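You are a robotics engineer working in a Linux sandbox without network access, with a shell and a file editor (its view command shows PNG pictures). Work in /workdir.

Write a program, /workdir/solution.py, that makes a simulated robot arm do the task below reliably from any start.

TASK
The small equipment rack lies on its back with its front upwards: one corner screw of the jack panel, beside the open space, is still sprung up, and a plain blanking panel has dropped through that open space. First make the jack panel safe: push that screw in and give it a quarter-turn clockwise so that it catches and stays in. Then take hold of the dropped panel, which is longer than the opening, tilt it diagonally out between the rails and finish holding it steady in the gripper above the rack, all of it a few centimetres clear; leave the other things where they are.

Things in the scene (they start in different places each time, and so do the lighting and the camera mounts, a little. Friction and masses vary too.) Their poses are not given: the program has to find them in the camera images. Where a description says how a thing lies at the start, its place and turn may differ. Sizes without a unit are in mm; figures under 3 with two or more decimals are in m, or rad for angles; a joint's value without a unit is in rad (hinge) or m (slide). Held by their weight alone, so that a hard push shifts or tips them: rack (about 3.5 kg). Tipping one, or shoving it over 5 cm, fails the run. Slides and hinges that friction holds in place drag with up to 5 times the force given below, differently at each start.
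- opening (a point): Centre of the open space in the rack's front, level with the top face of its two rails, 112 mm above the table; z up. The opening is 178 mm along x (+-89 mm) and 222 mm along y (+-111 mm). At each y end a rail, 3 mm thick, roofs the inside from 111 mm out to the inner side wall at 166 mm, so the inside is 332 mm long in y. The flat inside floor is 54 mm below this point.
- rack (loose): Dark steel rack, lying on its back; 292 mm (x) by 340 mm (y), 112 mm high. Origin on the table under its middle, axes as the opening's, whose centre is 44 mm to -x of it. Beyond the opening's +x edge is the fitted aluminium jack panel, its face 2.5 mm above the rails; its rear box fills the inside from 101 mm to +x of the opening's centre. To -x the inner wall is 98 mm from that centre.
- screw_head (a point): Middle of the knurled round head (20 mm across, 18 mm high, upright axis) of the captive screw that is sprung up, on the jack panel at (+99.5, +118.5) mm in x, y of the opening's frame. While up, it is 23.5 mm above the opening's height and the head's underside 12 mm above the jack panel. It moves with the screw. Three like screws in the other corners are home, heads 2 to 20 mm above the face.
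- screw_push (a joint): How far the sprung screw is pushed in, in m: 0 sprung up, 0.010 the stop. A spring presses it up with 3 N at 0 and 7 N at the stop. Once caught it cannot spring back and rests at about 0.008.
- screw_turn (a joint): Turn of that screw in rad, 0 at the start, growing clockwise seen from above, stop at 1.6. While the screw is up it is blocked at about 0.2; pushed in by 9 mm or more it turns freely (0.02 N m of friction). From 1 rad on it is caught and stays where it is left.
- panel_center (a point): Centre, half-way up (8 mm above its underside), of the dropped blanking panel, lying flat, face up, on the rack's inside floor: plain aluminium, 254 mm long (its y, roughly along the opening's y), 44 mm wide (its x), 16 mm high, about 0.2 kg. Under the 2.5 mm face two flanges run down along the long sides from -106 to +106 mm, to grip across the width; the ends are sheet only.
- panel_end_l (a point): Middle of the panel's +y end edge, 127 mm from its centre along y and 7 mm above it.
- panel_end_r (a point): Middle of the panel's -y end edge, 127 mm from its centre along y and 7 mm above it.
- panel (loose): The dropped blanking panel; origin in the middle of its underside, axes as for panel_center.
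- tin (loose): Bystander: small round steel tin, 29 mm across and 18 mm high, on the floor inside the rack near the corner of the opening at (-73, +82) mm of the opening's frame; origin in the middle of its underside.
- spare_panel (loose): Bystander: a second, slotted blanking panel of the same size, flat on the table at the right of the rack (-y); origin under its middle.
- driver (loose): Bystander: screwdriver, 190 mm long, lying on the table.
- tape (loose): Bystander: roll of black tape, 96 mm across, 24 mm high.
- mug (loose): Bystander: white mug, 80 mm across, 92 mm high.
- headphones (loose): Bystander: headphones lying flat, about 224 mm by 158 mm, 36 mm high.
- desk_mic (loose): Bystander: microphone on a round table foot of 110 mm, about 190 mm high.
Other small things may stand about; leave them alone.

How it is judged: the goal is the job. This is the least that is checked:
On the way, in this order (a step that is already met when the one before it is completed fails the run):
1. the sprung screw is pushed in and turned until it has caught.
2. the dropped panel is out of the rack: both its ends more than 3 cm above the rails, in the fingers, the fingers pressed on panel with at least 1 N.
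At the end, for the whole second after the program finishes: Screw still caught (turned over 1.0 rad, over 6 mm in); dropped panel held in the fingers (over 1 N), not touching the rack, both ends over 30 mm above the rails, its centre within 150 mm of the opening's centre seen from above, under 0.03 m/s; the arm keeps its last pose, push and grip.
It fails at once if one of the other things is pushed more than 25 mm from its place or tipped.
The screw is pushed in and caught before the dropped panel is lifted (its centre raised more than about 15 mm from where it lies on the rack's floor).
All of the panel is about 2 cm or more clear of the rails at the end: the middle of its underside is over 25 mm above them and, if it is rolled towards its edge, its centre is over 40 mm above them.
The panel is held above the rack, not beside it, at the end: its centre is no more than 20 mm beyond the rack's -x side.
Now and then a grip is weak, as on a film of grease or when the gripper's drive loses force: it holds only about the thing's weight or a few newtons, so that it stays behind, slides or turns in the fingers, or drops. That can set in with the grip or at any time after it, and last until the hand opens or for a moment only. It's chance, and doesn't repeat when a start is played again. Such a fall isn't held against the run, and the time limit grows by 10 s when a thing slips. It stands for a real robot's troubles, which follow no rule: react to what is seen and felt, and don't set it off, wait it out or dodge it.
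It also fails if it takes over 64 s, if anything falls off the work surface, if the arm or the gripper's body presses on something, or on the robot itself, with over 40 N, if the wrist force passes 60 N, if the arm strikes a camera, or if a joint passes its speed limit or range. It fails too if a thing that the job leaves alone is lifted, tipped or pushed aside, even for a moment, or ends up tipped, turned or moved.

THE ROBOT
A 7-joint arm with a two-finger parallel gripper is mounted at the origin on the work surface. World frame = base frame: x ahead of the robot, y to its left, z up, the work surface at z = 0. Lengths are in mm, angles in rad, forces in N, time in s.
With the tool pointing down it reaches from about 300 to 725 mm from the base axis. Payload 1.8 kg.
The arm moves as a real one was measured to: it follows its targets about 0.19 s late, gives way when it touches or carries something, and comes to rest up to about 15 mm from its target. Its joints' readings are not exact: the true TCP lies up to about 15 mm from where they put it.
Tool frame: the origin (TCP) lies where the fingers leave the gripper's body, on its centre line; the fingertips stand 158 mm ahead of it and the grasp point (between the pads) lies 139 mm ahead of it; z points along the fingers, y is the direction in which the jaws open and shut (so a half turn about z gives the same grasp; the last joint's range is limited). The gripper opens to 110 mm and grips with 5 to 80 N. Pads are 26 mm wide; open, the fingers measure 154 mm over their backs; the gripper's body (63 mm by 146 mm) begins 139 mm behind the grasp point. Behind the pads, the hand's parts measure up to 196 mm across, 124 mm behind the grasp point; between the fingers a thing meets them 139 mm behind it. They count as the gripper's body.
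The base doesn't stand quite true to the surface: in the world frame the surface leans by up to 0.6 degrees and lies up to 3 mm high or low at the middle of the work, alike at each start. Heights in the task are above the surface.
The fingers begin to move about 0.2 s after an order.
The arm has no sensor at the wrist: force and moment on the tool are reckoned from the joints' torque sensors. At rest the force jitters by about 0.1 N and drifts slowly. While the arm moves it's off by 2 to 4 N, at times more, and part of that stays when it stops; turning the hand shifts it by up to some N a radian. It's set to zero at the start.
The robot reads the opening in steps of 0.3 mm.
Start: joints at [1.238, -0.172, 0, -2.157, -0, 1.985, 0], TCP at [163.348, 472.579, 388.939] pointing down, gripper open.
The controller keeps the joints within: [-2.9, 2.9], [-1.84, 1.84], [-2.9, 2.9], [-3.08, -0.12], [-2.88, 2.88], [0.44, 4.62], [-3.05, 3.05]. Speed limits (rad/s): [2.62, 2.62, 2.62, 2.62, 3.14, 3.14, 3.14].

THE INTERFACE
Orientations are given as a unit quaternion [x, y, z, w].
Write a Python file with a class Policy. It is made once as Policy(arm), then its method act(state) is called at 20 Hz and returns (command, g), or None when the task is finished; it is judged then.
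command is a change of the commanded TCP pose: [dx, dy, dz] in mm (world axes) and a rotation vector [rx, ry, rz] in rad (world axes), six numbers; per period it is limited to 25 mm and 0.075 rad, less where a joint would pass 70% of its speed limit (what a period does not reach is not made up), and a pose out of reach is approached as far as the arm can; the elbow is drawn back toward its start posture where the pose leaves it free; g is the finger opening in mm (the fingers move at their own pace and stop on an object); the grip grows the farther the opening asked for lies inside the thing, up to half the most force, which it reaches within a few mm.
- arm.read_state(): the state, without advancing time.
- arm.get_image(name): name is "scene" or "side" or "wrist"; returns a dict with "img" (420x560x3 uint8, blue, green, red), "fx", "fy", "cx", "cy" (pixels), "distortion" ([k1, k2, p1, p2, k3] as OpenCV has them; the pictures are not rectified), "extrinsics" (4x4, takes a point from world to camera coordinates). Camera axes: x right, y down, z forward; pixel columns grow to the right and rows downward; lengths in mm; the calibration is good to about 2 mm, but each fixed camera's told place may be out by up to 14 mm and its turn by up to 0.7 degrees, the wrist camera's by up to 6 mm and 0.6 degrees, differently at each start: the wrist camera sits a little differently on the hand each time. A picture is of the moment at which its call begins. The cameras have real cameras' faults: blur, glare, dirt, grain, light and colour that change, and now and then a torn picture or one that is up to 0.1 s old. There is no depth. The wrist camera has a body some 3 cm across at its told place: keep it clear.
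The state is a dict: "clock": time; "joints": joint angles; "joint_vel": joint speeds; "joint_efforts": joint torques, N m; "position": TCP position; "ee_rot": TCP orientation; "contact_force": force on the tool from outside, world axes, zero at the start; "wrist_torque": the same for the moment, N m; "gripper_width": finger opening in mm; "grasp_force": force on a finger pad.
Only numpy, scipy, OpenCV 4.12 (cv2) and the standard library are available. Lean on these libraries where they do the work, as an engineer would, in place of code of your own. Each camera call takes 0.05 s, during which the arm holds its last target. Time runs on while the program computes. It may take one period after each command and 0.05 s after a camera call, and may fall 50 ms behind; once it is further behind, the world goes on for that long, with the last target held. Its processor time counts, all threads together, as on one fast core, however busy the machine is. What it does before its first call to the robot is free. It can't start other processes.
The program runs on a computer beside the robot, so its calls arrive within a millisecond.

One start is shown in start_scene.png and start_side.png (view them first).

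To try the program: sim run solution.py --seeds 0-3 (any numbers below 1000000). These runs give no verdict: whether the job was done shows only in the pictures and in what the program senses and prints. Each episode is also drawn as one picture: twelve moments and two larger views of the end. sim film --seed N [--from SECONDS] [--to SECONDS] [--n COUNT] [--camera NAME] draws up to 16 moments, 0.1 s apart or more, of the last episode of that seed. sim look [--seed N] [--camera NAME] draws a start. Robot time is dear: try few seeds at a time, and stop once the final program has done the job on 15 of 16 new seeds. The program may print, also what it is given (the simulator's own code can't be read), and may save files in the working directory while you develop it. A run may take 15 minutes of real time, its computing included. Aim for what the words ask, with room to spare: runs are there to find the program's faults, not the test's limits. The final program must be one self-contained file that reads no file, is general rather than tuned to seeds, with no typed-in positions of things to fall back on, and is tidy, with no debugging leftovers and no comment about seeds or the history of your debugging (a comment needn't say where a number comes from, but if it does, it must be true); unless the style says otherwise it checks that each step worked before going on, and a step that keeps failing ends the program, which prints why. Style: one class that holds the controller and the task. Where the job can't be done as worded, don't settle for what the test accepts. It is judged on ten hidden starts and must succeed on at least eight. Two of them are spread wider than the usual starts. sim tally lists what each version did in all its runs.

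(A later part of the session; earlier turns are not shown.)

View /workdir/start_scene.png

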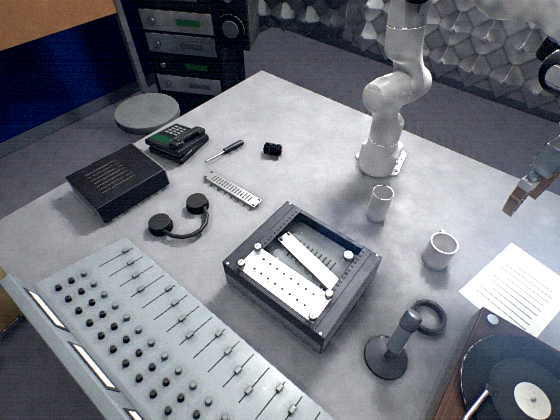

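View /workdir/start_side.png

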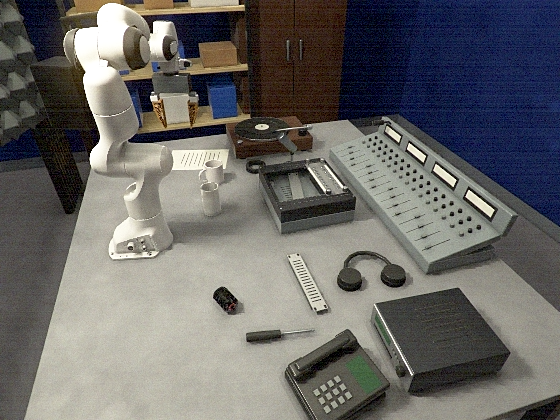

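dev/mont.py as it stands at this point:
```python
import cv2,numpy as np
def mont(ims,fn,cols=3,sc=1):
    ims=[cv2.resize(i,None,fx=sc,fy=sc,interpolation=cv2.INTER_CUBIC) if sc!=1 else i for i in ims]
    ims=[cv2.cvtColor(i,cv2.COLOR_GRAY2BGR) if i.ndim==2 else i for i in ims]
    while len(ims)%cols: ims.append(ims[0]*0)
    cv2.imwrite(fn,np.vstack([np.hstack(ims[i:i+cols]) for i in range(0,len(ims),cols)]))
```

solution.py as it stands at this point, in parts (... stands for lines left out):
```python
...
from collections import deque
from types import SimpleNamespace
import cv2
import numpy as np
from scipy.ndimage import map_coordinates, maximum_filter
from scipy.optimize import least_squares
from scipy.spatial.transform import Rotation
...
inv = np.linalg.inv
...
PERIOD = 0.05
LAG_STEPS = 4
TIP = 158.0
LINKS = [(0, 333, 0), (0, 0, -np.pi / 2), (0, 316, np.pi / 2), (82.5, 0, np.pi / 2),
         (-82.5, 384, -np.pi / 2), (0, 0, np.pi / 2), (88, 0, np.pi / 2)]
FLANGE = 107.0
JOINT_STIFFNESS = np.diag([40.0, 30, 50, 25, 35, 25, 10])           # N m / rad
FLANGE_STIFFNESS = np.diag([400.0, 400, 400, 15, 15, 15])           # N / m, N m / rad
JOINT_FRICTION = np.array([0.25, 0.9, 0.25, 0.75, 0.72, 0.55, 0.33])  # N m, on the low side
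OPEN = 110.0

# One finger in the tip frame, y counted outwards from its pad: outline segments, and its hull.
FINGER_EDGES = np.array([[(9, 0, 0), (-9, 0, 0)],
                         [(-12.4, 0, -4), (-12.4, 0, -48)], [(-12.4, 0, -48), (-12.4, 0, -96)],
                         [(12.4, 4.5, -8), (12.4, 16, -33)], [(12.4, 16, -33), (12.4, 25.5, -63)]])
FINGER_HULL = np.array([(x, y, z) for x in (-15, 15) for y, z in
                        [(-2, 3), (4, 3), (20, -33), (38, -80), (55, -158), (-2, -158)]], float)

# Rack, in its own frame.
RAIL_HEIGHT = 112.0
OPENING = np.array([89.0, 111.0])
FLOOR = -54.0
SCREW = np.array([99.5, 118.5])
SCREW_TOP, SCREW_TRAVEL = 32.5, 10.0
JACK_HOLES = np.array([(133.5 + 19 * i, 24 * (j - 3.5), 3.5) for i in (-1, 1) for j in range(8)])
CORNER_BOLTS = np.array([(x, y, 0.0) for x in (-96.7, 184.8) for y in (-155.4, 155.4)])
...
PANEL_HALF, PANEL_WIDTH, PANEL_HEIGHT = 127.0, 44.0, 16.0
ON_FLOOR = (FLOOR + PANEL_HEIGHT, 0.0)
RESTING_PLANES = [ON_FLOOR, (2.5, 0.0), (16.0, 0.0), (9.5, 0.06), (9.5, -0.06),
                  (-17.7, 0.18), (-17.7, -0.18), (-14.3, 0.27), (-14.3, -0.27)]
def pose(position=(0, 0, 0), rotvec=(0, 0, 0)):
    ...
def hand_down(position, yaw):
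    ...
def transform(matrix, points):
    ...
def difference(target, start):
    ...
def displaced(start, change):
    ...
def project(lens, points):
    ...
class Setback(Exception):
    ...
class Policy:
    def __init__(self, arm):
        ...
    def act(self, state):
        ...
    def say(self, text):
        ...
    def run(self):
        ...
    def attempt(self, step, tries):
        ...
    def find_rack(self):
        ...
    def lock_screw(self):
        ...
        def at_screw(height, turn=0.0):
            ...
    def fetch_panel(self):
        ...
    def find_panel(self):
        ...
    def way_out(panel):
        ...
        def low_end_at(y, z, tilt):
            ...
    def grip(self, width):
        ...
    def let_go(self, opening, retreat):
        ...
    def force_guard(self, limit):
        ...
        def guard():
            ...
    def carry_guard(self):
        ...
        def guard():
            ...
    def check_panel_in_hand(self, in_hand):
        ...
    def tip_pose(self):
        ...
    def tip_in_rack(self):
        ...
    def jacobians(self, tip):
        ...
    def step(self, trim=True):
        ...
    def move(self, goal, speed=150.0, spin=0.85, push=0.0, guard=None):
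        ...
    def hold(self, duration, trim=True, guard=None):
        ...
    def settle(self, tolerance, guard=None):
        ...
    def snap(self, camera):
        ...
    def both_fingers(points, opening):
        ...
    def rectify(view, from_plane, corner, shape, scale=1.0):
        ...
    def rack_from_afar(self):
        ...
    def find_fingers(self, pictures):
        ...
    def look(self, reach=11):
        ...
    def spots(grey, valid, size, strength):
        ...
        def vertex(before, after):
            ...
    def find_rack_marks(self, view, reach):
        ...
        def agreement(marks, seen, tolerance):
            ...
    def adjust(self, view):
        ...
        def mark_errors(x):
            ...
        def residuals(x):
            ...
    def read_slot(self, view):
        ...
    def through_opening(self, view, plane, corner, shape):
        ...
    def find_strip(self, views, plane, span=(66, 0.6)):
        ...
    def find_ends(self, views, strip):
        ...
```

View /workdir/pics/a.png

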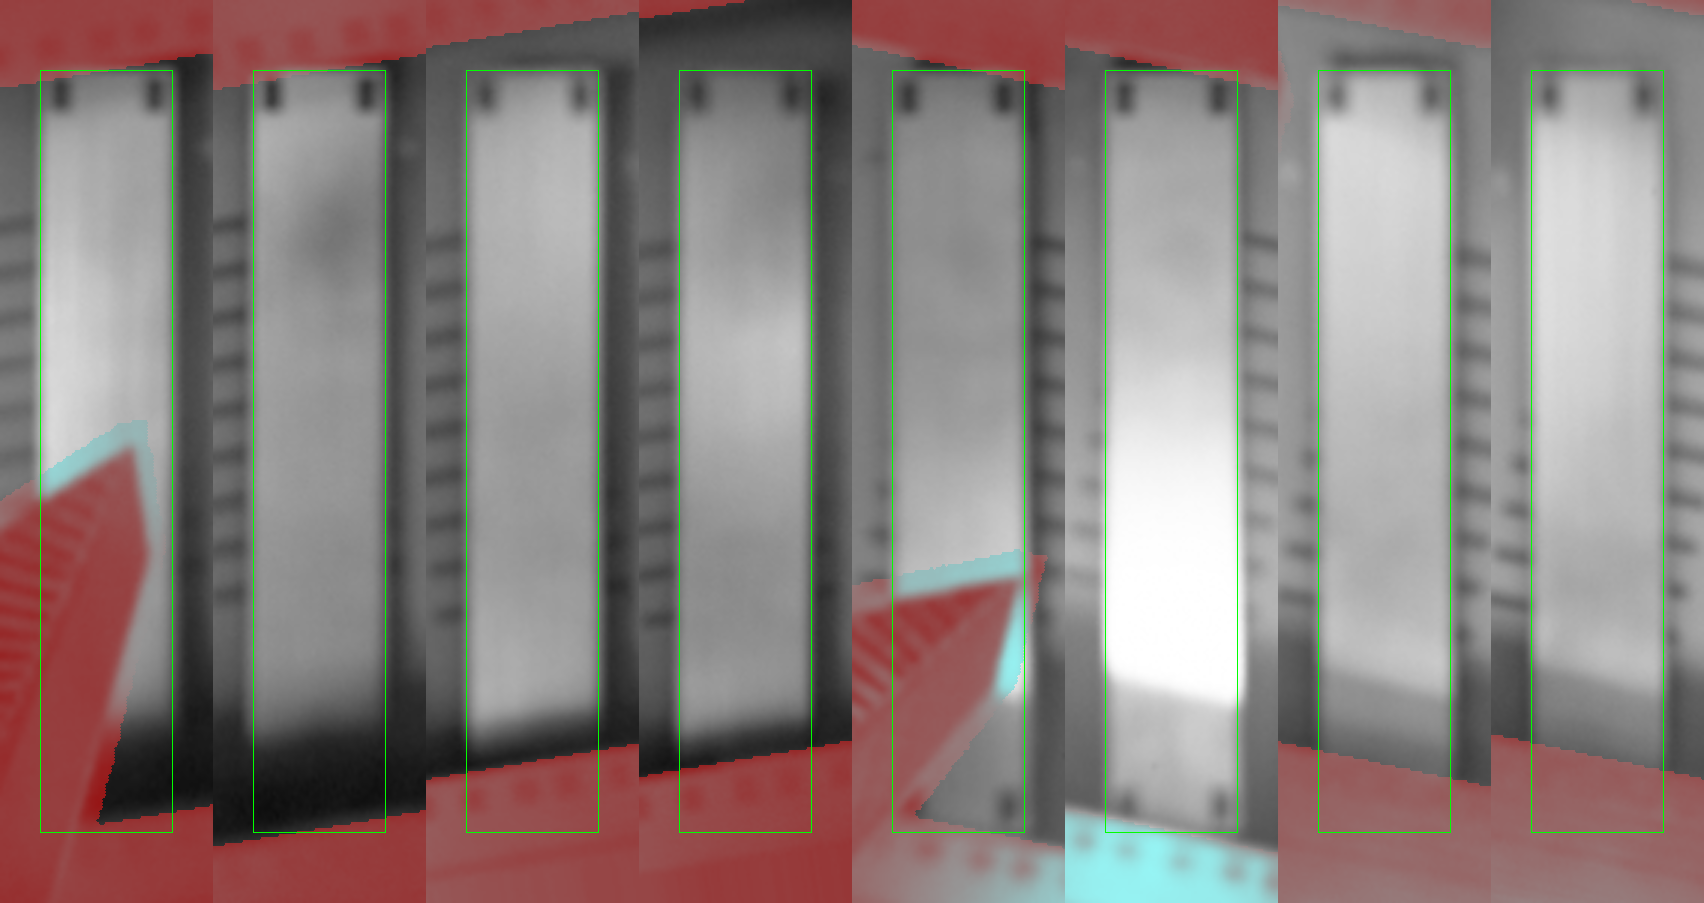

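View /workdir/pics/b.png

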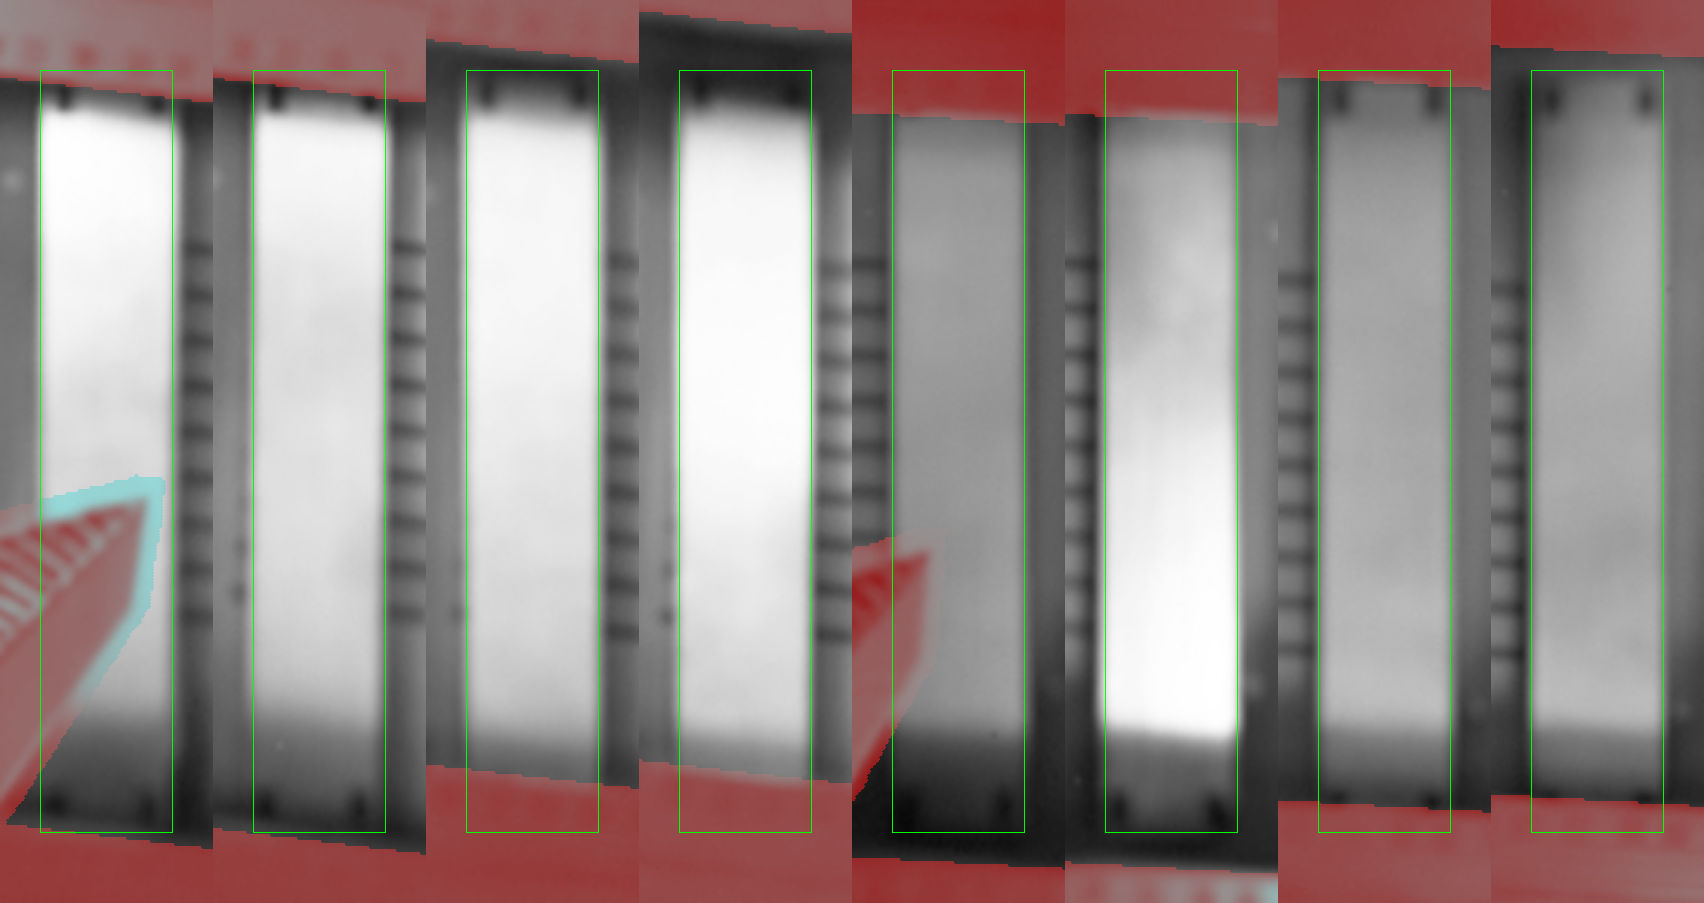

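```bash
cd /workdir; python3 - <<'E'
s=open('solution.py').read()
s=s.replace("(12.4, 16, -33)], [(12.4, 16, -33), (12.4, 25.5, -63)]","(12.4, 16.3, -33)], [(12.4, 16.3, -33), (12.4, 27, -63)]")
open('solution.py','w').write(s)
E
cat > dev/wrap.txt <<'E'

import pickle, time, os
_P=Policy
class Policy(_P):
    def __init__(s,arm):
        s.log=[];s.pics=[];s.msgs=[];s.tag='%d'%(time.time()*10%1e7);super().__init__(arm)
    def snap(s,c):
        v=super().snap(c);v.t=s.state['clock'];v.cam=c;v.w=s.state['gripper_width'];s.pics.append(v);return v
    def say(s,t):
        s.msgs.append((s.state['clock'],t));super().say(t)
    def act(s,st):
        r=super().act(st)
        s.log.append(dict(st,target=s.target,tip=s.tip_pose(),rack=s.rack,trim=s.trim,push=s.push,g=s.opening))
        if r is None or (st['clock']>62.5 and not getattr(s,'dumped',0)):
            s.dumped=1
            for v in s.pics: v.grey=None
            pickle.dump(dict(log=s.log,pics=s.pics,msgs=s.msgs,mount=s.mount,told=s.told_mount),open('/workdir/data/r_%s.pkl'%s.tag,'wb'));print('tag',s.tag)
        return r
E
cat > dev/go.sh <<'E'
cd /workdir; cat solution.py dev/wrap.txt $2 > dev/run.py; sim run dev/run.py --seeds $1
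E
cat > dev/show.py <<'E'
import sys,pickle,glob,os,numpy as np,cv2
sys.path.insert(0,'/workdir')
from solution import *
from mont import mont
np.set_printoptions(precision=1,suppress=True,linewidth=190,floatmode='fixed')
def load(tag): return pickle.load(open(sorted(glob.glob('/workdir/data/r_*%s*'%tag),key=os.path.getmtime)[-1],'rb'))
if __name__=='__main__':
  d=load(sys.argv[1]);a,b,n=map(float,sys.argv[2:5])
  for s in [s for s in d['log'] if a<=s['clock']<=b][::int(n)]:
    R=inv(s['rack']);e=difference(R@s['tip'],R@s['target'])
    print('%5.2f'%s['clock'],(R@s['tip'])[:3,3],'e',e[:3],e[3:]*100,'trim',s['trim'][:3],'F',s['contact_force'],'Mz %.2f q7 %.2f w %.1f gf %.1f'%(s['wrist_torque'][2],s['joints'][6],s['gripper_width'],s['grasp_force']))
  ims=[]
  for v in d['pics']:
    if v.cam=='wrist' and a<=v.t<=b: g=v.colour.copy();cv2.putText(g,'%.1f'%v.t,(5,25),0,.9,(0,0,255),2);ims.append(g)
  if ims: mont(ims,'/workdir/pics/a.png',5 if len(ims)>12 else 4,.7)
E
sh dev/go.sh 1; cd dev; python3 show.py "" 0 99 4
```

```text
seed 1: ran (33.44 s, 1.59 s of it while the program computed)
  peaks (forces smoothed over 0.04 s; joint_speed as a share of its limit): {'wrist_N': 14.93, 'joint_speed': 0.44}
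  printed:
    [ 15.8 s] screw felt 7.2 mm in; slot turned 1.64 rad (contrast 0.054)
    [ 18.3 s] panel at [ 10.   14.8 -38. ], turned [0.   0.   0.17] (contrast 0.078)
    [ 23.8 s] in hand [ 0.082 -4.     0.   ]
    [ 24.8 s] in hand [ 0.084 -4.     0.   ]
    [ 25.7 s] in hand [ 0.086 -4.     0.   ]
    [ 27.2 s] in hand [ 0.082 -4.     0.   ]
    [ 28.8 s] in hand [ 0.082 -4.     0.   ]
    [ 30.2 s] in hand [0.065 0.    0.   ]
    [ 31.5 s] in hand [0.083 0.    0.   ]
    [ 32.1 s] done: the screw is caught and the panel is held above the rack
    tag 2137737
seed 1 drawn, picture: /workdir/pics/film_7_1.png
1 run
 0.00 [-357.8  511.7  118.8] e [-0.6  0.8 -0.1] [0.0 0.0 0.2] trim [-0.0 -0.0 -0.0] F [0.0 0.0 0.0] Mz 0.00 q7 -0.00 w 110.4 gf 0.0
 0.57 [-357.5  511.0  118.2] e [-13.8  17.7  -2.0] [-0.1  0.0  4.8] trim [-0.0 -0.0 -0.0] F [-0.3  0.5  0.5] Mz 0.01 q7 0.00 w 110.4 gf 0.0
 0.77 [-347.7  500.6  115.9] e [-32.5  44.4  -7.4] [-0.7  0.2 10.9] trim [-0.0 -0.0 -0.0] F [-2.0  2.7 -1.0] Mz 0.16 q7 0.02 w 109.9 gf 0.0
 0.97 [-317.3  469.4  118.0] e [-42.1  65.4  -9.4] [-1.4  0.1 16.0] trim [-0.0 -0.0 -0.0] F [-2.1  3.7 -0.2] Mz 0.25 q7 0.04 w 109.9 gf 0.0
 1.17 [-274.0  418.4  124.7] e [-46.8  76.9  -7.8] [-1.9  0.3 19.4] trim [-0.0 -0.0 -0.0] F [-0.7  2.5  0.3] Mz 0.13 q7 0.07 w 109.9 gf 0.0
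 1.37 [-224.6  354.0  131.6] e [-49.9  80.8  -6.4] [-1.8  0.4 21.4] trim [-0.0 -0.0 -0.0] F [-2.2  1.5  1.4] Mz 0.18 q7 0.09 w 109.9 gf 0.0
 1.57 [-173.6  282.6  137.5] e [-52.1  78.8  -6.1] [-1.2  0.3 22.1] trim [-0.0 -0.0 -0.0] F [-1.5  1.7 -0.3] Mz 0.17 q7 0.10 w 109.9 gf 0.0
 1.77 [-124.5  210.7  142.0] e [-53.6  72.9  -6.9] [-0.1 -0.2 21.0] trim [-0.0 -0.0 -0.0] F [-3.6  0.3 -0.7] Mz 0.11 q7 0.10 w 109.9 gf 0.0
 1.97 [-80.3 144.5 147.1] e [-53.9  64.6  -6.4] [ 0.7 -0.8 18.3] trim [-0.0 -0.0 -0.0] F [-3.7  2.1  0.7] Mz 0.20 q7 0.10 w 109.9 gf 0.0
 2.17 [-39.1  85.7 152.5] e [-47.4  51.0  -4.7] [ 0.4 -0.7 13.9] trim [-0.0 -0.0 -0.0] F [-5.4  1.2 -1.5] Mz 0.04 q7 0.10 w 109.9 gf 0.0
 2.37 [ -4.5  37.5 155.7] e [-34.3  30.7  -3.7] [-0.1 -0.2  9.6] trim [-0.0 -0.0 -0.0] F [-4.7  1.3 -0.8] Mz 0.05 q7 0.08 w 109.9 gf 0.0
 2.57 [ 20.6   8.3 157.1] e [-14.4   8.3  -1.8] [0.1 0.1 3.0] trim [ 0.7 -0.2  0.2] F [-5.2  1.5 -0.5] Mz 0.00 q7 0.06 w 109.9 gf 0.0
 2.82 [ 34.0  -3.5 155.4] e [-1.0 -3.5  5.4] [-0.4  0.6 -0.7] trim [1.7 0.7 1.3] F [-6.1  1.9 -0.2] Mz -0.03 q7 0.06 w 109.9 gf 0.0
 3.02 [ 36.2  -0.4 150.5] e [ 1.2 -0.4  0.5] [-0.7  0.3 -0.4] trim [1.5 1.2 1.4] F [-6.1  1.5  0.4] Mz -0.13 q7 0.05 w 109.9 gf 0.0
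 3.32 [ 33.0 -10.5 144.9] e [-1.9 -2.2  1.3] [0.0 0.3 0.1] trim [1.4 1.2 1.6] F [-5.4  1.3  0.5] Mz -0.08 q7 0.04 w 109.9 gf 0.0
 3.52 [ 34.7  -9.6 145.0] e [ -9.9 -20.4  13.5] [ 0.2 -0.1  0.7] trim [1.5 1.2 1.6] F [-6.1  1.2  0.4] Mz -0.04 q7 0.04 w 100.9 gf 0.0
 3.72 [ 42.4   7.8 136.3] e [-17.6 -33.2  24.3] [ 0.9 -0.6  1.6] trim [1.5 1.2 1.6] F [-5.9  0.3 -0.2] Mz -0.10 q7 0.05 w 46.5 gf 0.0
 3.92 [ 55.3  38.0 117.5] e [-21.8 -36.4  26.9] [ 0.9 -0.7  2.1] trim [1.5 1.2 1.6] F [-5.8  0.8  0.9] Mz -0.14 q7 0.10 w 44.1 gf 0.0
 4.12 [71.2 71.2 94.9] e [-20.3 -31.6  22.4] [ 0.7 -0.6  2.0] trim [1.5 1.2 1.6] F [-4.9  1.0 -0.3] Mz -0.11 q7 0.15 w 44.1 gf 0.0
 4.32 [86.1 99.6 74.2] e [-13.0 -18.2  11.2] [ 0.3 -0.3  1.5] trim [1.5 1.2 1.6] F [-5.5  1.3  0.2] Mz -0.15 q7 0.20 w 44.1 gf 0.0
 4.52 [ 96.0 117.0  60.6] e [-3.5 -1.5 -1.9] [-0.2  0.1  0.9] trim [2.4 1.4 1.9] F [-5.6  0.3 -1.0] Mz -0.25 q7 0.23 w 44.1 gf 0.0
 4.72 [100.4 120.2  58.5] e [ 0.9  1.7 -4.0] [-0.4  0.1  0.5] trim [2.5 0.9 3.2] F [-6.5  1.1 -0.8] Mz -0.19 q7 0.23 w 44.1 gf 0.0
 4.92 [101.9 117.6  60.8] e [ 2.4 -0.9 -1.7] [-0.2 -0.2 -0.0] trim [1.9 1.0 4.0] F [-5.7  1.4 -0.5] Mz -0.11 q7 0.23 w 44.1 gf 0.0
 5.12 [101.7 117.4  62.0] e [ 2.2 -1.1 -0.5] [-0.1 -0.3 -0.1] trim [1.2 1.6 4.3] F [-5.3  1.2 -0.2] Mz -0.11 q7 0.23 w 44.1 gf 0.0
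 5.32 [100.9 115.7  61.1] e [1.8 0.1 2.1] [-0.1 -0.2  0.3] trim [0.6 1.7 4.4] F [-5.1  1.1  0.4] Mz -0.11 q7 0.23 w 44.1 gf 0.0
 5.57 [100.7 115.9  60.1] e [ 1.2 -2.6 21.6] [-0.9  0.5  1.2] trim [0.4 1.7 4.4] F [-4.9  1.0  1.9] Mz -0.11 q7 0.24 w 44.1 gf 0.0
 5.77 [100.2 118.4  45.8] e [ 0.7 -0.1  7.3] [-0.1  0.1  0.3] trim [0.1 1.8 2.4] F [-5.5  0.7  1.9] Mz -0.17 q7 0.24 w 44.1 gf 0.0
 5.97 [ 98.9 118.4  36.1] e [-0.6 -0.1 -2.4] [-0.2  0.5  0.2] trim [0.2 1.8 2.4] F [-6.0  1.3  1.3] Mz -0.13 q7 0.24 w 44.1 gf 0.0
 6.17 [ 99.1 118.1  36.3] e [-0.4 -0.4 -2.2] [-0.1  0.4  0.2] trim [0.4 1.8 3.2] F [-6.4  1.0  1.3] Mz -0.15 q7 0.24 w 44.1 gf 0.0
 6.37 [ 99.4 118.5  37.5] e [-0.1 -0.0 -1.0] [0.1 0.2 0.1] trim [0.5 1.9 3.7] F [-6.9  1.1  0.4] Mz -0.17 q7 0.24 w 44.1 gf 0.0
 6.62 [ 99.9 118.6  37.9] e [-0.1  0.4  0.4] [0.2 0.2 0.1] trim [0.5 1.8 3.9] F [-6.6  1.2  0.3] Mz -0.17 q7 0.24 w 44.1 gf 0.0
 6.82 [100.2 118.7  37.9] e [0.4 0.4 7.1] [0.2 0.2 0.0] trim [0.4 1.7 4.0] F [-6.4  1.5  0.6] Mz -0.14 q7 0.24 w 44.1 gf 0.0
 7.02 [100.4 119.1  34.1] e [ 0.8  0.6 11.6] [ 0.4 -0.1 -0.1] trim [0.2 1.5 3.3] F [-5.2  1.4  1.8] Mz -0.10 q7 0.25 w 44.1 gf 0.0
 7.22 [ 99.5 119.2  25.0] e [-0.0  0.7  6.5] [ 0.4 -0.0 -0.0] trim [0.1 1.2 2.2] F [-5.5  1.0  1.6] Mz -0.15 q7 0.25 w 44.1 gf 0.0
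 7.42 [ 98.8 119.3  17.6] e [-0.7  0.8 -0.9] [ 0.3  0.2 -0.1] trim [0.2 0.9 2.1] F [-6.1  0.6  1.4] Mz -0.18 q7 0.25 w 44.1 gf 0.0
 7.62 [ 98.6 119.3  16.8] e [-0.9  0.8 -1.7] [ 0.3  0.3 -0.0] trim [0.4 0.7 2.6] F [-6.2  1.0  1.7] Mz -0.18 q7 0.25 w 44.1 gf 0.0
 7.82 [ 98.7 119.0  16.8] e [-0.8  0.5 -1.7] [ 0.2  0.3 -0.0] trim [0.7 0.4 3.2] F [-6.0  0.8  1.9] Mz -0.17 q7 0.25 w 44.1 gf 0.0
 8.02 [ 98.7 119.0  16.8] e [-0.8  0.5 -1.7] [ 0.2  0.3 -0.0] trim [0.9 0.2 3.8] F [-5.9  0.7  1.9] Mz -0.17 q7 0.25 w 44.1 gf 0.0
 8.22 [ 98.7 118.8  16.8] e [-0.8  0.3 -1.7] [0.2 0.2 0.0] trim [1.1 0.0 4.3] F [-5.8  1.0  1.7] Mz -0.15 q7 0.25 w 44.1 gf 0.0
 8.42 [ 98.9 118.9  17.2] e [-0.6  0.4 -1.3] [ 0.2  0.2 -0.0] trim [ 1.3 -0.1  4.8] F [-6.0  0.9  1.6] Mz -0.17 q7 0.25 w 44.1 gf 0.0
 8.62 [ 99.3 118.9  17.6] e [-0.2  0.4 -0.9] [0.2 0.1 0.0] trim [ 1.3 -0.3  5.1] F [-6.3  0.9  1.5] Mz -0.17 q7 0.25 w 44.1 gf 0.0
 8.87 [ 99.6 118.6  17.9] e [-0.1  0.3 -0.8] [0.2 0.1 0.0] trim [ 1.4 -0.4  5.4] F [-6.4  1.0  1.5] Mz -0.18 q7 0.25 w 44.1 gf 0.0
 9.07 [ 99.7 118.5  18.1] e [ 0.2 -0.0 -0.4] [ 0.1  0.1 -0.1] trim [ 1.4 -0.5  5.6] F [-6.3  1.0  1.2] Mz -0.17 q7 0.25 w 44.1 gf 0.0
 9.27 [ 99.9 118.8  18.7] e [0.4 0.3 0.2] [ 0.0 -0.0 -0.1] trim [ 1.3 -0.6  5.7] F [-6.2  0.8  1.1] Mz -0.20 q7 0.25 w 44.1 gf 0.0
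 9.47 [ 99.9 118.8  18.7] e [0.4 0.3 0.2] [ 0.1 -0.0 -0.1] trim [ 1.3 -0.6  5.6] F [-6.1  0.7  1.1] Mz -0.19 q7 0.25 w 44.1 gf 0.0
 9.67 [ 99.9 118.7  18.7] e [0.4 0.2 0.2] [ 0.1 -0.0 -0.1] trim [ 1.3 -0.6  5.6] F [-6.2  0.9  1.1] Mz -0.17 q7 0.25 w 19.3 gf 0.3
 9.87 [ 99.9 118.6  18.7] e [0.4 0.1 0.3] [ 0.1 -0.0 -0.1] trim [ 1.3 -0.6  5.6] F [-6.4  0.7  1.3] Mz -0.17 q7 0.25 w 16.0 gf 40.0
10.07 [ 99.9 118.6  18.7] e [0.4 0.1 3.0] [ 0.1  0.0 -0.1] trim [ 1.3 -0.6  5.6] F [-6.5  0.9  1.3] Mz -0.17 q7 0.25 w 16.0 gf 40.0
10.27 [ 99.8 118.6  17.7] e [0.3 0.1 6.3] [ 0.2 -0.1 -0.1] trim [ 1.3 -0.6  5.6] F [-5.9  0.7  4.7] Mz -0.18 q7 0.25 w 16.0 gf 40.0
10.47 [ 99.6 118.7  10.7] e [0.1 0.2 2.7] [ 0.1 -0.0 -0.1] trim [ 1.3 -0.6  5.6] F [-4.4  1.2  8.3] Mz -0.11 q7 0.25 w 16.0 gf 40.0
10.67 [ 99.6 118.8   8.0] e [0.1 0.3 0.5] [ 0.1  0.0 -0.1] trim [ 1.3 -0.6  5.6] F [-7.0  1.5 14.8] Mz -0.07 q7 0.25 w 16.0 gf 40.0
10.87 [ 99.6 118.8   8.0] e [0.1 0.3 0.5] [ 0.1  0.0 -0.1] trim [ 1.3 -0.6  5.6] F [-6.9  1.4 14.5] Mz -0.07 q7 0.25 w 16.0 gf 40.0
11.07 [ 99.6 118.8   8.0] e [0.1 0.3 0.5] [ 0.2  0.0 -0.1] trim [ 1.3 -0.6  5.6] F [-6.8  1.4 14.7] Mz -0.06 q7 0.25 w 16.0 gf 40.0
11.27 [ 99.6 118.8   8.0] e [0.1 0.3 0.5] [0.2 0.0 6.1] trim [ 1.3 -0.6  5.6] F [-6.8  1.4 14.4] Mz -0.05 q7 0.26 w 16.0 gf 40.0
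11.47 [ 99.6 118.8   8.0] e [0.1 0.3 0.5] [ 0.1  0.0 17.8] trim [ 1.3 -0.6  5.6] F [-6.2  1.4 14.6] Mz -0.01 q7 0.31 w 16.0 gf 40.0
11.67 [ 99.6 118.8   8.0] e [0.1 0.3 0.5] [ 0.1 -0.0 27.5] trim [ 1.3 -0.6  5.6] F [-6.6  1.9 13.4] Mz -0.11 q7 0.46 w 16.0 gf 40.0
11.87 [ 99.6 119.0   8.0] e [0.1 0.5 0.5] [ 0.1 -0.0 33.5] trim [ 1.3 -0.6  5.6] F [-6.8  1.4 12.6] Mz -0.25 q7 0.69 w 16.0 gf 40.0
12.07 [ 99.6 119.1   8.1] e [0.1 0.6 0.6] [ 0.0 -0.0 35.7] trim [ 1.3 -0.6  5.6] F [-5.1  2.6 12.5] Mz -0.27 q7 0.95 w 16.0 gf 40.0
12.27 [ 99.6 119.2   8.1] e [0.1 0.7 0.6] [-0.1 -0.1 34.1] trim [ 1.3 -0.6  5.6] F [-4.6  5.4 10.8] Mz -0.37 q7 1.23 w 16.0 gf 40.0
12.47 [ 99.7 119.2   8.1] e [0.2 0.7 0.6] [-0.3 -0.1 26.4] trim [ 1.3 -0.6  5.6] F [-3.9  6.5 11.5] Mz -0.48 q7 1.50 w 16.0 gf 40.0
12.67 [ 99.8 119.2   8.1] e [0.3 0.7 0.6] [-0.4 -0.2 15.0] trim [ 1.3 -0.6  5.6] F [-3.6  8.6 11.8] Mz -0.60 q7 1.71 w 16.0 gf 40.0
12.87 [ 99.9 119.3   8.1] e [0.4 0.8 0.6] [-0.4 -0.2  3.8] trim [ 1.3 -0.6  5.6] F [-3.3  8.5 10.5] Mz -0.64 q7 1.83 w 16.0 gf 40.0
13.07 [ 99.9 119.3   8.1] e [0.4 0.8 0.6] [-0.4 -0.2  0.8] trim [ 1.3 -0.6  5.6] F [-2.8  8.0 10.4] Mz -0.59 q7 1.86 w 16.0 gf 40.0
13.27 [ 99.9 119.3   8.2] e [ 0.4  0.8 -1.1] [-0.4 -0.2  0.4] trim [ 1.3 -0.6  5.6] F [-2.9  8.0 10.3] Mz -0.59 q7 1.86 w 16.0 gf 40.0
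13.47 [100.2 119.3   8.4] e [ 0.7  0.8 -6.0] [-0.3 -0.3  0.4] trim [ 1.3 -0.6  5.6] F [-4.5  7.9  7.8] Mz -0.59 q7 1.86 w 16.0 gf 40.0
13.67 [100.3 119.3  11.3] e [ 0.8  0.8 -7.0] [-0.3 -0.3  0.4] trim [ 1.3 -0.6  5.6] F [-1.6  8.2 -4.9] Mz -0.57 q7 1.86 w 16.0 gf 40.0
13.87 [100.5 119.3  11.5] e [ 1.0  0.8 -7.0] [-0.3 -0.3  0.4] trim [ 1.3 -0.6  5.6] F [-3.1  8.1 -7.1] Mz -0.58 q7 1.86 w 16.0 gf 40.0
14.07 [100.5 119.3  11.4] e [0.0 0.0 0.0] [0.0 0.0 0.0] trim [ 1.3 -0.6  5.6] F [-3.3  8.0 -6.9] Mz -0.58 q7 1.86 w 16.0 gf 40.0
14.27 [100.3 119.4  11.2] e [-0.1  0.1 -0.3] [0.0 0.1 0.0] trim [ 1.3 -0.6  5.6] F [-3.0  7.3 -3.4] Mz -0.57 q7 1.86 w 16.0 gf 40.0
14.47 [100.3 119.5  11.2] e [-0.1  0.1 -0.3] [0.1 0.1 0.0] trim [ 1.3 -0.6  5.6] F [-5.2  7.2 -0.4] Mz -0.66 q7 1.86 w 43.2 gf 0.0
14.67 [100.3 119.6  11.2] e [ 0.0  0.4 -7.8] [0.0 0.0 0.1] trim [ 1.3 -0.6  5.7] F [-4.9  7.3 -0.1] Mz -0.66 q7 1.86 w 44.1 gf 0.0
14.87 [100.4 119.7  15.8] e [  0.7   0.9 -24.4] [-0.1 -0.1  0.3] trim [ 1.3 -0.6  5.7] F [-5.1  7.8 -2.0] Mz -0.68 q7 1.86 w 44.1 gf 0.0
15.07 [101.1 119.5  35.1] e [  1.6   1.0 -17.4] [-0.0 -0.1  0.2] trim [ 1.3 -0.6  5.7] F [-4.9  6.7 -1.5] Mz -0.63 q7 1.86 w 44.1 gf 0.0
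15.27 [101.4 119.2  54.6] e [1.9 0.7 2.1] [ 0.3 -0.6  0.1] trim [ 0.7 -0.8  6.1] F [-4.9  6.9 -1.3] Mz -0.64 q7 1.86 w 44.1 gf 0.0
15.47 [100.5 119.0  57.2] e [1.0 0.5 4.7] [ 0.3 -0.5  0.0] trim [ 0.3 -0.9  4.5] F [-4.1  6.3 -1.3] Mz -0.57 q7 1.86 w 44.1 gf 0.0
15.67 [ 99.7 118.9  54.5] e [0.2 0.4 2.0] [ 0.2 -0.1  0.0] trim [ 0.1 -1.0  3.6] F [-4.6  6.2 -0.5] Mz -0.59 q7 1.86 w 44.1 gf 0.0
15.92 [ 97.9 118.3  52.2] e [ 3.1  5.6 -2.1] [ 0.1  0.2 -0.3] trim [ 0.1 -1.1  3.2] F [-4.9  6.8 -0.3] Mz -0.64 q7 1.86 w 44.1 gf 0.0
16.12 [ 96.9 114.6  52.4] e [ 20.4  32.3 -18.1] [-0.1  0.3 -2.4] trim [ 0.1 -1.1  3.2] F [-3.9  7.9 -1.1] Mz -0.63 q7 1.86 w 53.0 gf 0.0
16.32 [85.9 90.6 62.4] e [ 25.0  34.1 -21.8] [-0.7  0.9 -2.9] trim [ 0.1 -1.1  3.2] F [-3.6  9.0 -1.2] Mz -0.64 q7 1.82 w 107.4 gf 0.0
16.52 [70.3 59.0 82.1] e [10.3  4.0 -2.9] [-0.3  0.6 -1.9] trim [-1.6 -1.4  3.7] F [-5.2  6.6  0.2] Mz -0.64 q7 1.76 w 109.9 gf 0.0
16.72 [61.0 51.3 89.7] e [ 1.0 -3.7  4.7] [-0.0 -0.3 -1.2] trim [-2.7 -0.2  2.7] F [-5.1  7.1  1.0] Mz -0.62 q7 1.74 w 109.9 gf 0.0
16.92 [57.0 53.5 86.2] e [-3.0 -1.5  1.2] [-0.1  0.2 -0.5] trim [-1.9  0.4  1.8] F [-5.3  6.5  1.0] Mz -0.61 q7 1.74 w 109.9 gf 0.0
17.12 [56.8 56.4 83.3] e [-1.9  0.8 -1.2] [-0.2  0.4 -0.2] trim [-0.9  0.4  1.9] F [-5.5  6.4  1.4] Mz -0.66 q7 1.74 w 109.9 gf 0.0
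17.37 [56.5 56.0 82.9] e [17.1 20.2 -1.7] [-0.3  0.5  0.1] trim [-0.7  0.3  2.0] F [-4.5  7.4  1.5] Mz -0.66 q7 1.74 w 109.9 gf 0.0
17.57 [46.4 42.4 81.4] e [36.1 36.5 -3.5] [-0.6  0.9  0.3] trim [-0.7  0.3  2.0] F [-3.6  8.9  0.3] Mz -0.64 q7 1.71 w 109.9 gf 0.0
17.77 [21.9 10.3 82.1] e [30.8 24.2 -2.8] [-0.9  1.3  0.0] trim [-0.7  0.3  2.0] F [-4.1  8.9 -0.1] Mz -0.66 q7 1.67 w 109.9 gf 0.0
17.97 [ -2.4 -14.6  84.9] e [ 7.6  0.4 -0.1] [-0.5  0.8 -0.2] trim [-1.9  0.6  2.1] F [-5.0  6.9 -0.2] Mz -0.61 q7 1.63 w 109.9 gf 0.0
18.17 [-12.6 -17.0  86.3] e [-2.6 -2.0  1.3] [-0.1  0.1 -0.0] trim [-1.8  1.3  1.8] F [-4.4  6.2  0.5] Mz -0.53 q7 1.62 w 109.9 gf 0.0
19.35 [-13.2 -13.7  83.8] e [-8.3 -7.1 12.8] [-0.3  0.2 -3.8] trim [-0.9  1.3  1.7] F [-5.3  5.6  1.2] Mz -0.58 q7 1.62 w 109.9 gf 0.0
19.55 [ -6.6 -10.2  77.8] e [-14.0 -21.3  40.8] [ -0.3  -1.0 -10.7] trim [-0.9  1.3  1.7] F [-6.1  4.6  2.6] Mz -0.62 q7 1.59 w 84.3 gf 0.0
19.75 [ 2.4  6.0 47.0] e [-7.6 -8.8 17.0] [-0.3 -1.2 -4.2] trim [-0.4  1.6  1.0] F [-6.4  5.2 -0.3] Mz -0.65 q7 1.53 w 70.2 gf 0.0
19.95 [ 5.9 15.0 24.4] e [-4.1  0.2 -5.6] [-0.6  0.3 -0.2] trim [1.2 1.8 0.8] F [-5.1  5.7 -0.2] Mz -0.57 q7 1.51 w 69.9 gf 0.0
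20.15 [ 8.7 15.5 24.1] e [-1.3  0.8 -5.9] [-0.5  0.3  0.7] trim [1.9 1.5 3.1] F [-6.0  5.6 -1.0] Mz -0.62 q7 1.50 w 69.9 gf 0.0
20.35 [11.0 15.9 28.8] e [ 1.0  1.1 -1.2] [-0.3 -0.4  0.6] trim [1.7 1.2 4.0] F [-6.0  5.8 -2.1] Mz -0.64 q7 1.50 w 69.9 gf 0.0
20.60 [12.2 13.0 29.6] e [ 0.9 -0.1  2.2] [-0.2 -0.4  0.2] trim [1.4 1.1 4.0] F [-5.3  5.9 -1.8] Mz -0.56 q7 1.50 w 69.9 gf 0.0
20.80 [12.0 12.9 29.1] e [ 1.0 -0.6 15.5] [-0.1 -0.3  0.1] trim [1.3 1.2 4.0] F [-5.1  5.2 -0.5] Mz -0.54 q7 1.50 w 69.9 gf 0.0
21.00 [11.9 13.9 19.5] e [ 1.3 -0.2 25.8] [-0.1 -0.4  0.1] trim [1.3 1.2 4.0] F [-4.6  5.7  1.1] Mz -0.51 q7 1.50 w 69.9 gf 0.0
21.20 [10.7 14.5 -0.4] e [ 0.6 -0.1 23.9] [-0.1 -0.2  0.1] trim [1.3 1.2 4.0] F [-3.5  5.3  0.2] Mz -0.41 q7 1.50 w 69.9 gf 0.0
21.40 [  9.5  14.9 -20.6] e [-0.5  0.1 11.4] [-0.1  0.0  0.1] trim [1.3 1.1 3.7] F [-5.1  6.1  1.1] Mz -0.56 q7 1.49 w 69.9 gf 0.0
21.60 [  9.0  14.6 -32.3] e [-1.0 -0.1 -0.3] [-0.2  0.3  0.2] trim [1.6 1.1 3.3] F [-4.7  6.5  1.3] Mz -0.52 q7 1.49 w 69.9 gf 0.0
21.80 [  9.4  14.6 -33.6] e [-0.6 -0.2 -0.1] [-0.2  0.2  0.0] trim [1.8 1.1 3.8] F [-4.8  6.5  1.8] Mz -0.56 q7 1.49 w 69.9 gf 0.0
22.00 [ 10.1  14.6 -33.1] e [ 0.1 -0.2  8.9] [-0.1  0.0  0.0] trim [1.9 1.2 4.0] F [-5.5  6.4  1.4] Mz -0.60 q7 1.49 w 69.9 gf 0.0
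22.20 [ 11.0  15.1 -37.7] e [ 1.0  0.3 12.8] [ 0.1 -0.5  0.1] trim [1.6 1.2 3.0] F [-5.3  6.0  1.8] Mz -0.58 q7 1.49 w 69.9 gf 0.0
22.40 [  9.9  14.7 -48.1] e [-0.1 -0.1  3.9] [-0.1 -0.2  0.1] trim [1.5 1.2 1.8] F [-5.1  6.5  1.8] Mz -0.55 q7 1.49 w 69.9 gf 0.0
22.60 [  9.1  14.4 -54.1] e [-0.8 -0.4 -2.1] [-0.2  0.2  0.0] trim [1.7 1.2 2.0] F [-5.5  6.9  1.9] Mz -0.60 q7 1.49 w 69.9 gf 0.0
22.80 [  9.2  14.3 -54.1] e [-0.8 -0.4 -2.1] [-0.2  0.2  0.0] trim [2.0 1.3 2.7] F [-5.3  6.9  2.0] Mz -0.60 q7 1.49 w 69.9 gf 0.0
23.00 [  9.5  14.5 -53.5] e [-0.5 -0.3 -1.5] [-0.1  0.1 -0.0] trim [2.2 1.3 3.3] F [-5.7  7.0  1.8] Mz -0.63 q7 1.49 w 69.9 gf 0.0
23.20 [  9.7  14.5 -53.1] e [-0.3 -0.3 -1.1] [-0.1  0.0 -0.0] trim [2.3 1.4 3.7] F [-5.7  7.3  1.7] Mz -0.63 q7 1.49 w 69.9 gf 0.0
23.40 [  9.7  14.5 -53.1] e [-0.3 -0.3 -1.1] [-0.1  0.0 -0.0] trim [2.3 1.4 3.7] F [-5.6  7.2  1.6] Mz -0.63 q7 1.49 w 69.9 gf 0.0
23.60 [  9.6  14.5 -53.1] e [-0.4 -0.3 -1.1] [-0.1  0.0 -0.0] trim [2.3 1.4 3.7] F [-5.9  7.4  0.0] Mz -0.62 q7 1.49 w 41.3 gf 40.0
23.92 [  9.6  14.5 -53.1] e [-0.4 -0.3 -5.7] [-0.1  0.0 -0.0] trim [2.4 1.4 3.8] F [-5.4  7.3 -0.4] Mz -0.62 q7 1.49 w 41.3 gf 40.0
24.12 [  9.3  14.5 -51.8] e [ -0.7  -0.3 -12.8] [-0.1  0.2 -0.0] trim [2.4 1.5 4.3] F [-5.3  7.1 -2.4] Mz -0.59 q7 1.49 w 41.3 gf 40.0
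24.32 [ 11.8  14.7 -41.7] e [ 1.9 -0.1 -2.7] [-0.1 -0.1 -0.0] trim [2.2 1.6 6.0] F [-5.9  6.9 -2.1] Mz -0.67 q7 1.49 w 41.3 gf 40.0
24.52 [ 12.1  14.8 -36.1] e [ 2.1 -0.0  2.9] [-0.0 -0.5 -0.0] trim [1.5 1.7 5.5] F [-6.1  7.5 -2.9] Mz -0.65 q7 1.49 w 41.3 gf 40.0
24.72 [ 11.5  14.8 -36.5] e [ 1.5 -0.0  2.5] [-0.0 -0.4 -0.0] trim [1.0 1.8 4.6] F [-5.6  7.6 -2.5] Mz -0.63 q7 1.49 w 41.3 gf 40.0
25.02 [ 10.8  14.7 -37.6] e [ 3.4 -3.2  1.4] [-0.0 -0.2  4.3] trim [0.7 1.9 4.0] F [-5.0  7.1 -1.9] Mz -0.59 q7 1.49 w 41.3 gf 40.0
25.23 [  8.6  16.8 -38.8] e [ 7.3 -8.7  0.2] [ 0.1  0.1 11.8] trim [0.7 1.9 4.0] F [-4.6  6.6 -1.2] Mz -0.56 q7 1.52 w 41.3 gf 40.0
25.43 [  2.6  24.1 -39.7] e [ 2.6 -2.9 -0.7] [-0.1  0.5  5.8] trim [0.5 2.2 4.1] F [-4.7  6.3 -1.9] Mz -0.56 q7 1.62 w 41.3 gf 40.0
25.62 [ -0.9  27.9 -39.0] e [-0.9  0.9 -0.0] [-0.0  0.4  1.6] trim [0.5 2.1 4.2] F [-3.9  6.5 -2.7] Mz -0.52 q7 1.67 w 41.3 gf 40.0
25.94 [ -0.8  27.0 -38.6] e [-0.8 -0.1 -5.2] [ 5.3  0.2 -0.3] trim [0.7 2.0 4.2] F [-3.7  7.1 -2.6] Mz -0.56 q7 1.69 w 41.3 gf 40.0
26.14 [ -1.8  27.5 -36.3] e [ -1.8   0.2 -15.0] [13.2  0.4 -0.6] trim [0.7 2.0 4.2] F [-4.7  5.9 -4.5] Mz -0.61 q7 1.74 w 41.3 gf 40.0
26.34 [ -3.2  29.0 -25.3] e [ -3.2   1.5 -15.1] [13.7  0.8 -0.3] trim [0.7 2.0 4.2] F [-3.4  7.4 -4.8] Mz -0.55 q7 1.88 w 41.3 gf 40.0
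26.54 [ -3.7  31.1 -11.7] e [-3.7  3.6 -4.8] [ 6.5  0.3 -0.3] trim [0.9 1.7 4.3] F [-4.1  6.8 -4.9] Mz -0.57 q7 2.02 w 41.3 gf 40.0
26.74 [-2.2 32.3 -5.8] e [-2.2  4.8  1.0] [ 1.7 -0.2 -0.5] trim [1.5 0.0 4.3] F [-4.6  7.3 -4.0] Mz -0.64 q7 2.08 w 41.3 gf 40.0
26.94 [-0.4 29.0 -6.3] e [-0.4  1.4  0.6] [ 0.3 -0.2 -0.6] trim [ 1.7 -0.9  4.0] F [-4.7  7.8 -3.6] Mz -0.67 q7 2.09 w 41.3 gf 40.0
27.14 [-0.1 26.6 -7.1] e [-0.1 -0.9 -0.2] [ 0.0 -0.0 -0.6] trim [ 1.8 -0.8  4.0] F [-4.2  7.8 -3.1] Mz -0.64 q7 2.09 w 41.3 gf 40.0
27.45 [-0.2 27.4 -7.1] e [-0.2  2.8 -1.1] [ 0.1 -0.0 -0.5] trim [ 1.8 -0.6  4.1] F [-4.3  7.5 -3.7] Mz -0.64 q7 2.09 w 41.3 gf 40.0
27.65 [ 0.1 25.7 -6.9] e [ 0.1 12.0 -4.2] [ 0.1 -0.0 -0.7] trim [ 1.9 -0.7  4.2] F [-4.5  8.3 -3.8] Mz -0.67 q7 2.09 w 41.3 gf 40.0
27.85 [ 2.1 16.1 -4.5] e [ 2.1 17.5 -6.1] [-0.0 -0.1 -0.8] trim [ 1.9 -0.7  4.2] F [-4.1  9.4 -3.5] Mz -0.68 q7 2.08 w 41.3 gf 40.0
28.05 [ 2.9  2.7 -0.2] e [ 2.9 19.3 -6.3] [ 0.2 -0.1 -0.8] trim [ 1.9 -0.7  4.2] F [-3.3  9.0 -3.7] Mz -0.62 q7 2.05 w 41.3 gf 40.0
28.25 [  3.3 -13.0   4.9] e [ 3.3 14.5 -4.4] [-0.1 -0.3 -0.7] trim [ 1.9 -0.7  4.2] F [-3.0  8.6 -4.3] Mz -0.58 q7 2.02 w 41.3 gf 40.0
28.45 [  2.7 -24.9   8.7] e [ 2.7  5.6 -1.5] [ 0.1 -0.3 -0.8] trim [ 0.8 -1.4  4.4] F [-3.3  7.4 -3.7] Mz -0.56 q7 1.99 w 41.3 gf 40.0
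28.65 [  1.5 -29.9  10.5] e [1.5 0.6 0.3] [ 0.2 -0.2 -0.6] trim [ 0.1 -1.8  4.5] F [-3.4  7.6 -4.0] Mz -0.58 q7 1.98 w 41.3 gf 40.0
28.96 [  0.3 -30.1  10.2] e [ 0.3  0.3 -4.0] [ 0.1 -0.1 -0.4] trim [-0.2 -1.9  4.4] F [-2.9  7.7 -4.2] Mz -0.54 q7 1.98 w 41.3 gf 40.0
29.16 [ -1.0 -31.2  11.8] e [ -1.0  -0.7 -16.3] [-0.1  0.3 -0.2] trim [-0.2 -1.9  4.4] F [-2.6  8.6 -5.5] Mz -0.55 q7 1.97 w 41.3 gf 40.0
29.36 [ -0.4 -34.1  23.4] e [ -0.4  -3.6 -20.6] [-0.8  0.4 -0.1] trim [-0.2 -1.9  4.4] F [-4.6  7.5 -5.0] Mz -0.67 q7 1.96 w 41.3 gf 40.0
29.56 [  0.8 -35.5  40.9] e [  0.8  -5.0 -12.8] [-0.9  0.1 -0.1] trim [-0.2 -1.5  4.6] F [-3.6  8.2 -3.6] Mz -0.63 q7 1.94 w 41.3 gf 40.0
29.76 [  0.9 -35.1  54.1] e [ 0.9 -4.7 -0.1] [-0.8 -0.3 -0.1] trim [-0.2  0.1  4.9] F [-4.6  6.9 -4.2] Mz -0.64 q7 1.93 w 41.3 gf 40.0
29.96 [  0.4 -33.4  56.5] e [ 0.4 -2.9  2.4] [-0.5 -0.3 -0.1] trim [-0.1  1.3  4.2] F [-3.9  6.8 -4.0] Mz -0.58 q7 1.93 w 41.3 gf 40.0
30.16 [ -0.3 -32.2  55.2] e [-0.3 -2.1  0.9] [-0.7 -0.1 -0.1] trim [0.0 2.0 3.7] F [-5.0  6.6 -3.3] Mz -0.65 q7 1.93 w 41.3 gf 40.0
30.48 [ -1.1 -30.4  54.2] e [-1.1 -7.9 -1.8] [-7.5  0.3  0.0] trim [0.2 2.2 3.6] F [-4.4  7.4 -3.4] Mz -0.65 q7 1.92 w 41.3 gf 40.0
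30.68 [ -1.8 -20.5  53.6] e [-1.8 -9.7 -5.0] [-13.2   0.9   0.2] trim [0.2 2.2 3.6] F [-4.9  7.7 -3.7] Mz -0.67 q7 1.87 w 41.3 gf 40.0
30.88 [ -1.3 -11.9  56.8] e [ -1.3 -10.4  -3.9] [-11.5   1.2   0.0] trim [0.2 2.2 3.6] F [-4.1  6.4 -3.0] Mz -0.57 q7 1.77 w 41.3 gf 40.0
31.07 [-0.9 -5.7 60.6] e [-0.9 -5.7 -0.4] [-3.6  1.0 -0.0] trim [0.4 2.8 3.7] F [-4.7  5.4 -3.6] Mz -0.57 q7 1.67 w 41.3 gf 40.0
31.27 [-0.9 -2.3 61.6] e [-0.9 -2.3  0.6] [-0.4  0.6  0.1] trim [0.9 3.8 3.5] F [-5.1  5.0 -2.7] Mz -0.58 q7 1.64 w 41.3 gf 40.0
31.48 [-0.7  0.0 60.8] e [-0.7  0.0 -0.2] [0.1 0.3 0.1] trim [1.2 3.9 3.5] F [-5.2  5.1 -2.4] Mz -0.57 q7 1.64 w 41.3 gf 40.0
31.79 [-0.6  0.4 60.8] e [-0.6  0.4 -0.2] [0.1 0.3 0.2] trim [1.4 3.8 3.6] F [-5.6  5.1 -2.4] Mz -0.61 q7 1.64 w 41.3 gf 40.0
31.99 [-0.6  0.7 60.8] e [-0.6  0.7 -0.2] [0.0 0.3 0.3] trim [1.6 3.6 3.6] F [-5.6  5.2 -2.4] Mz -0.62 q7 1.64 w 41.3 gf 40.0
```

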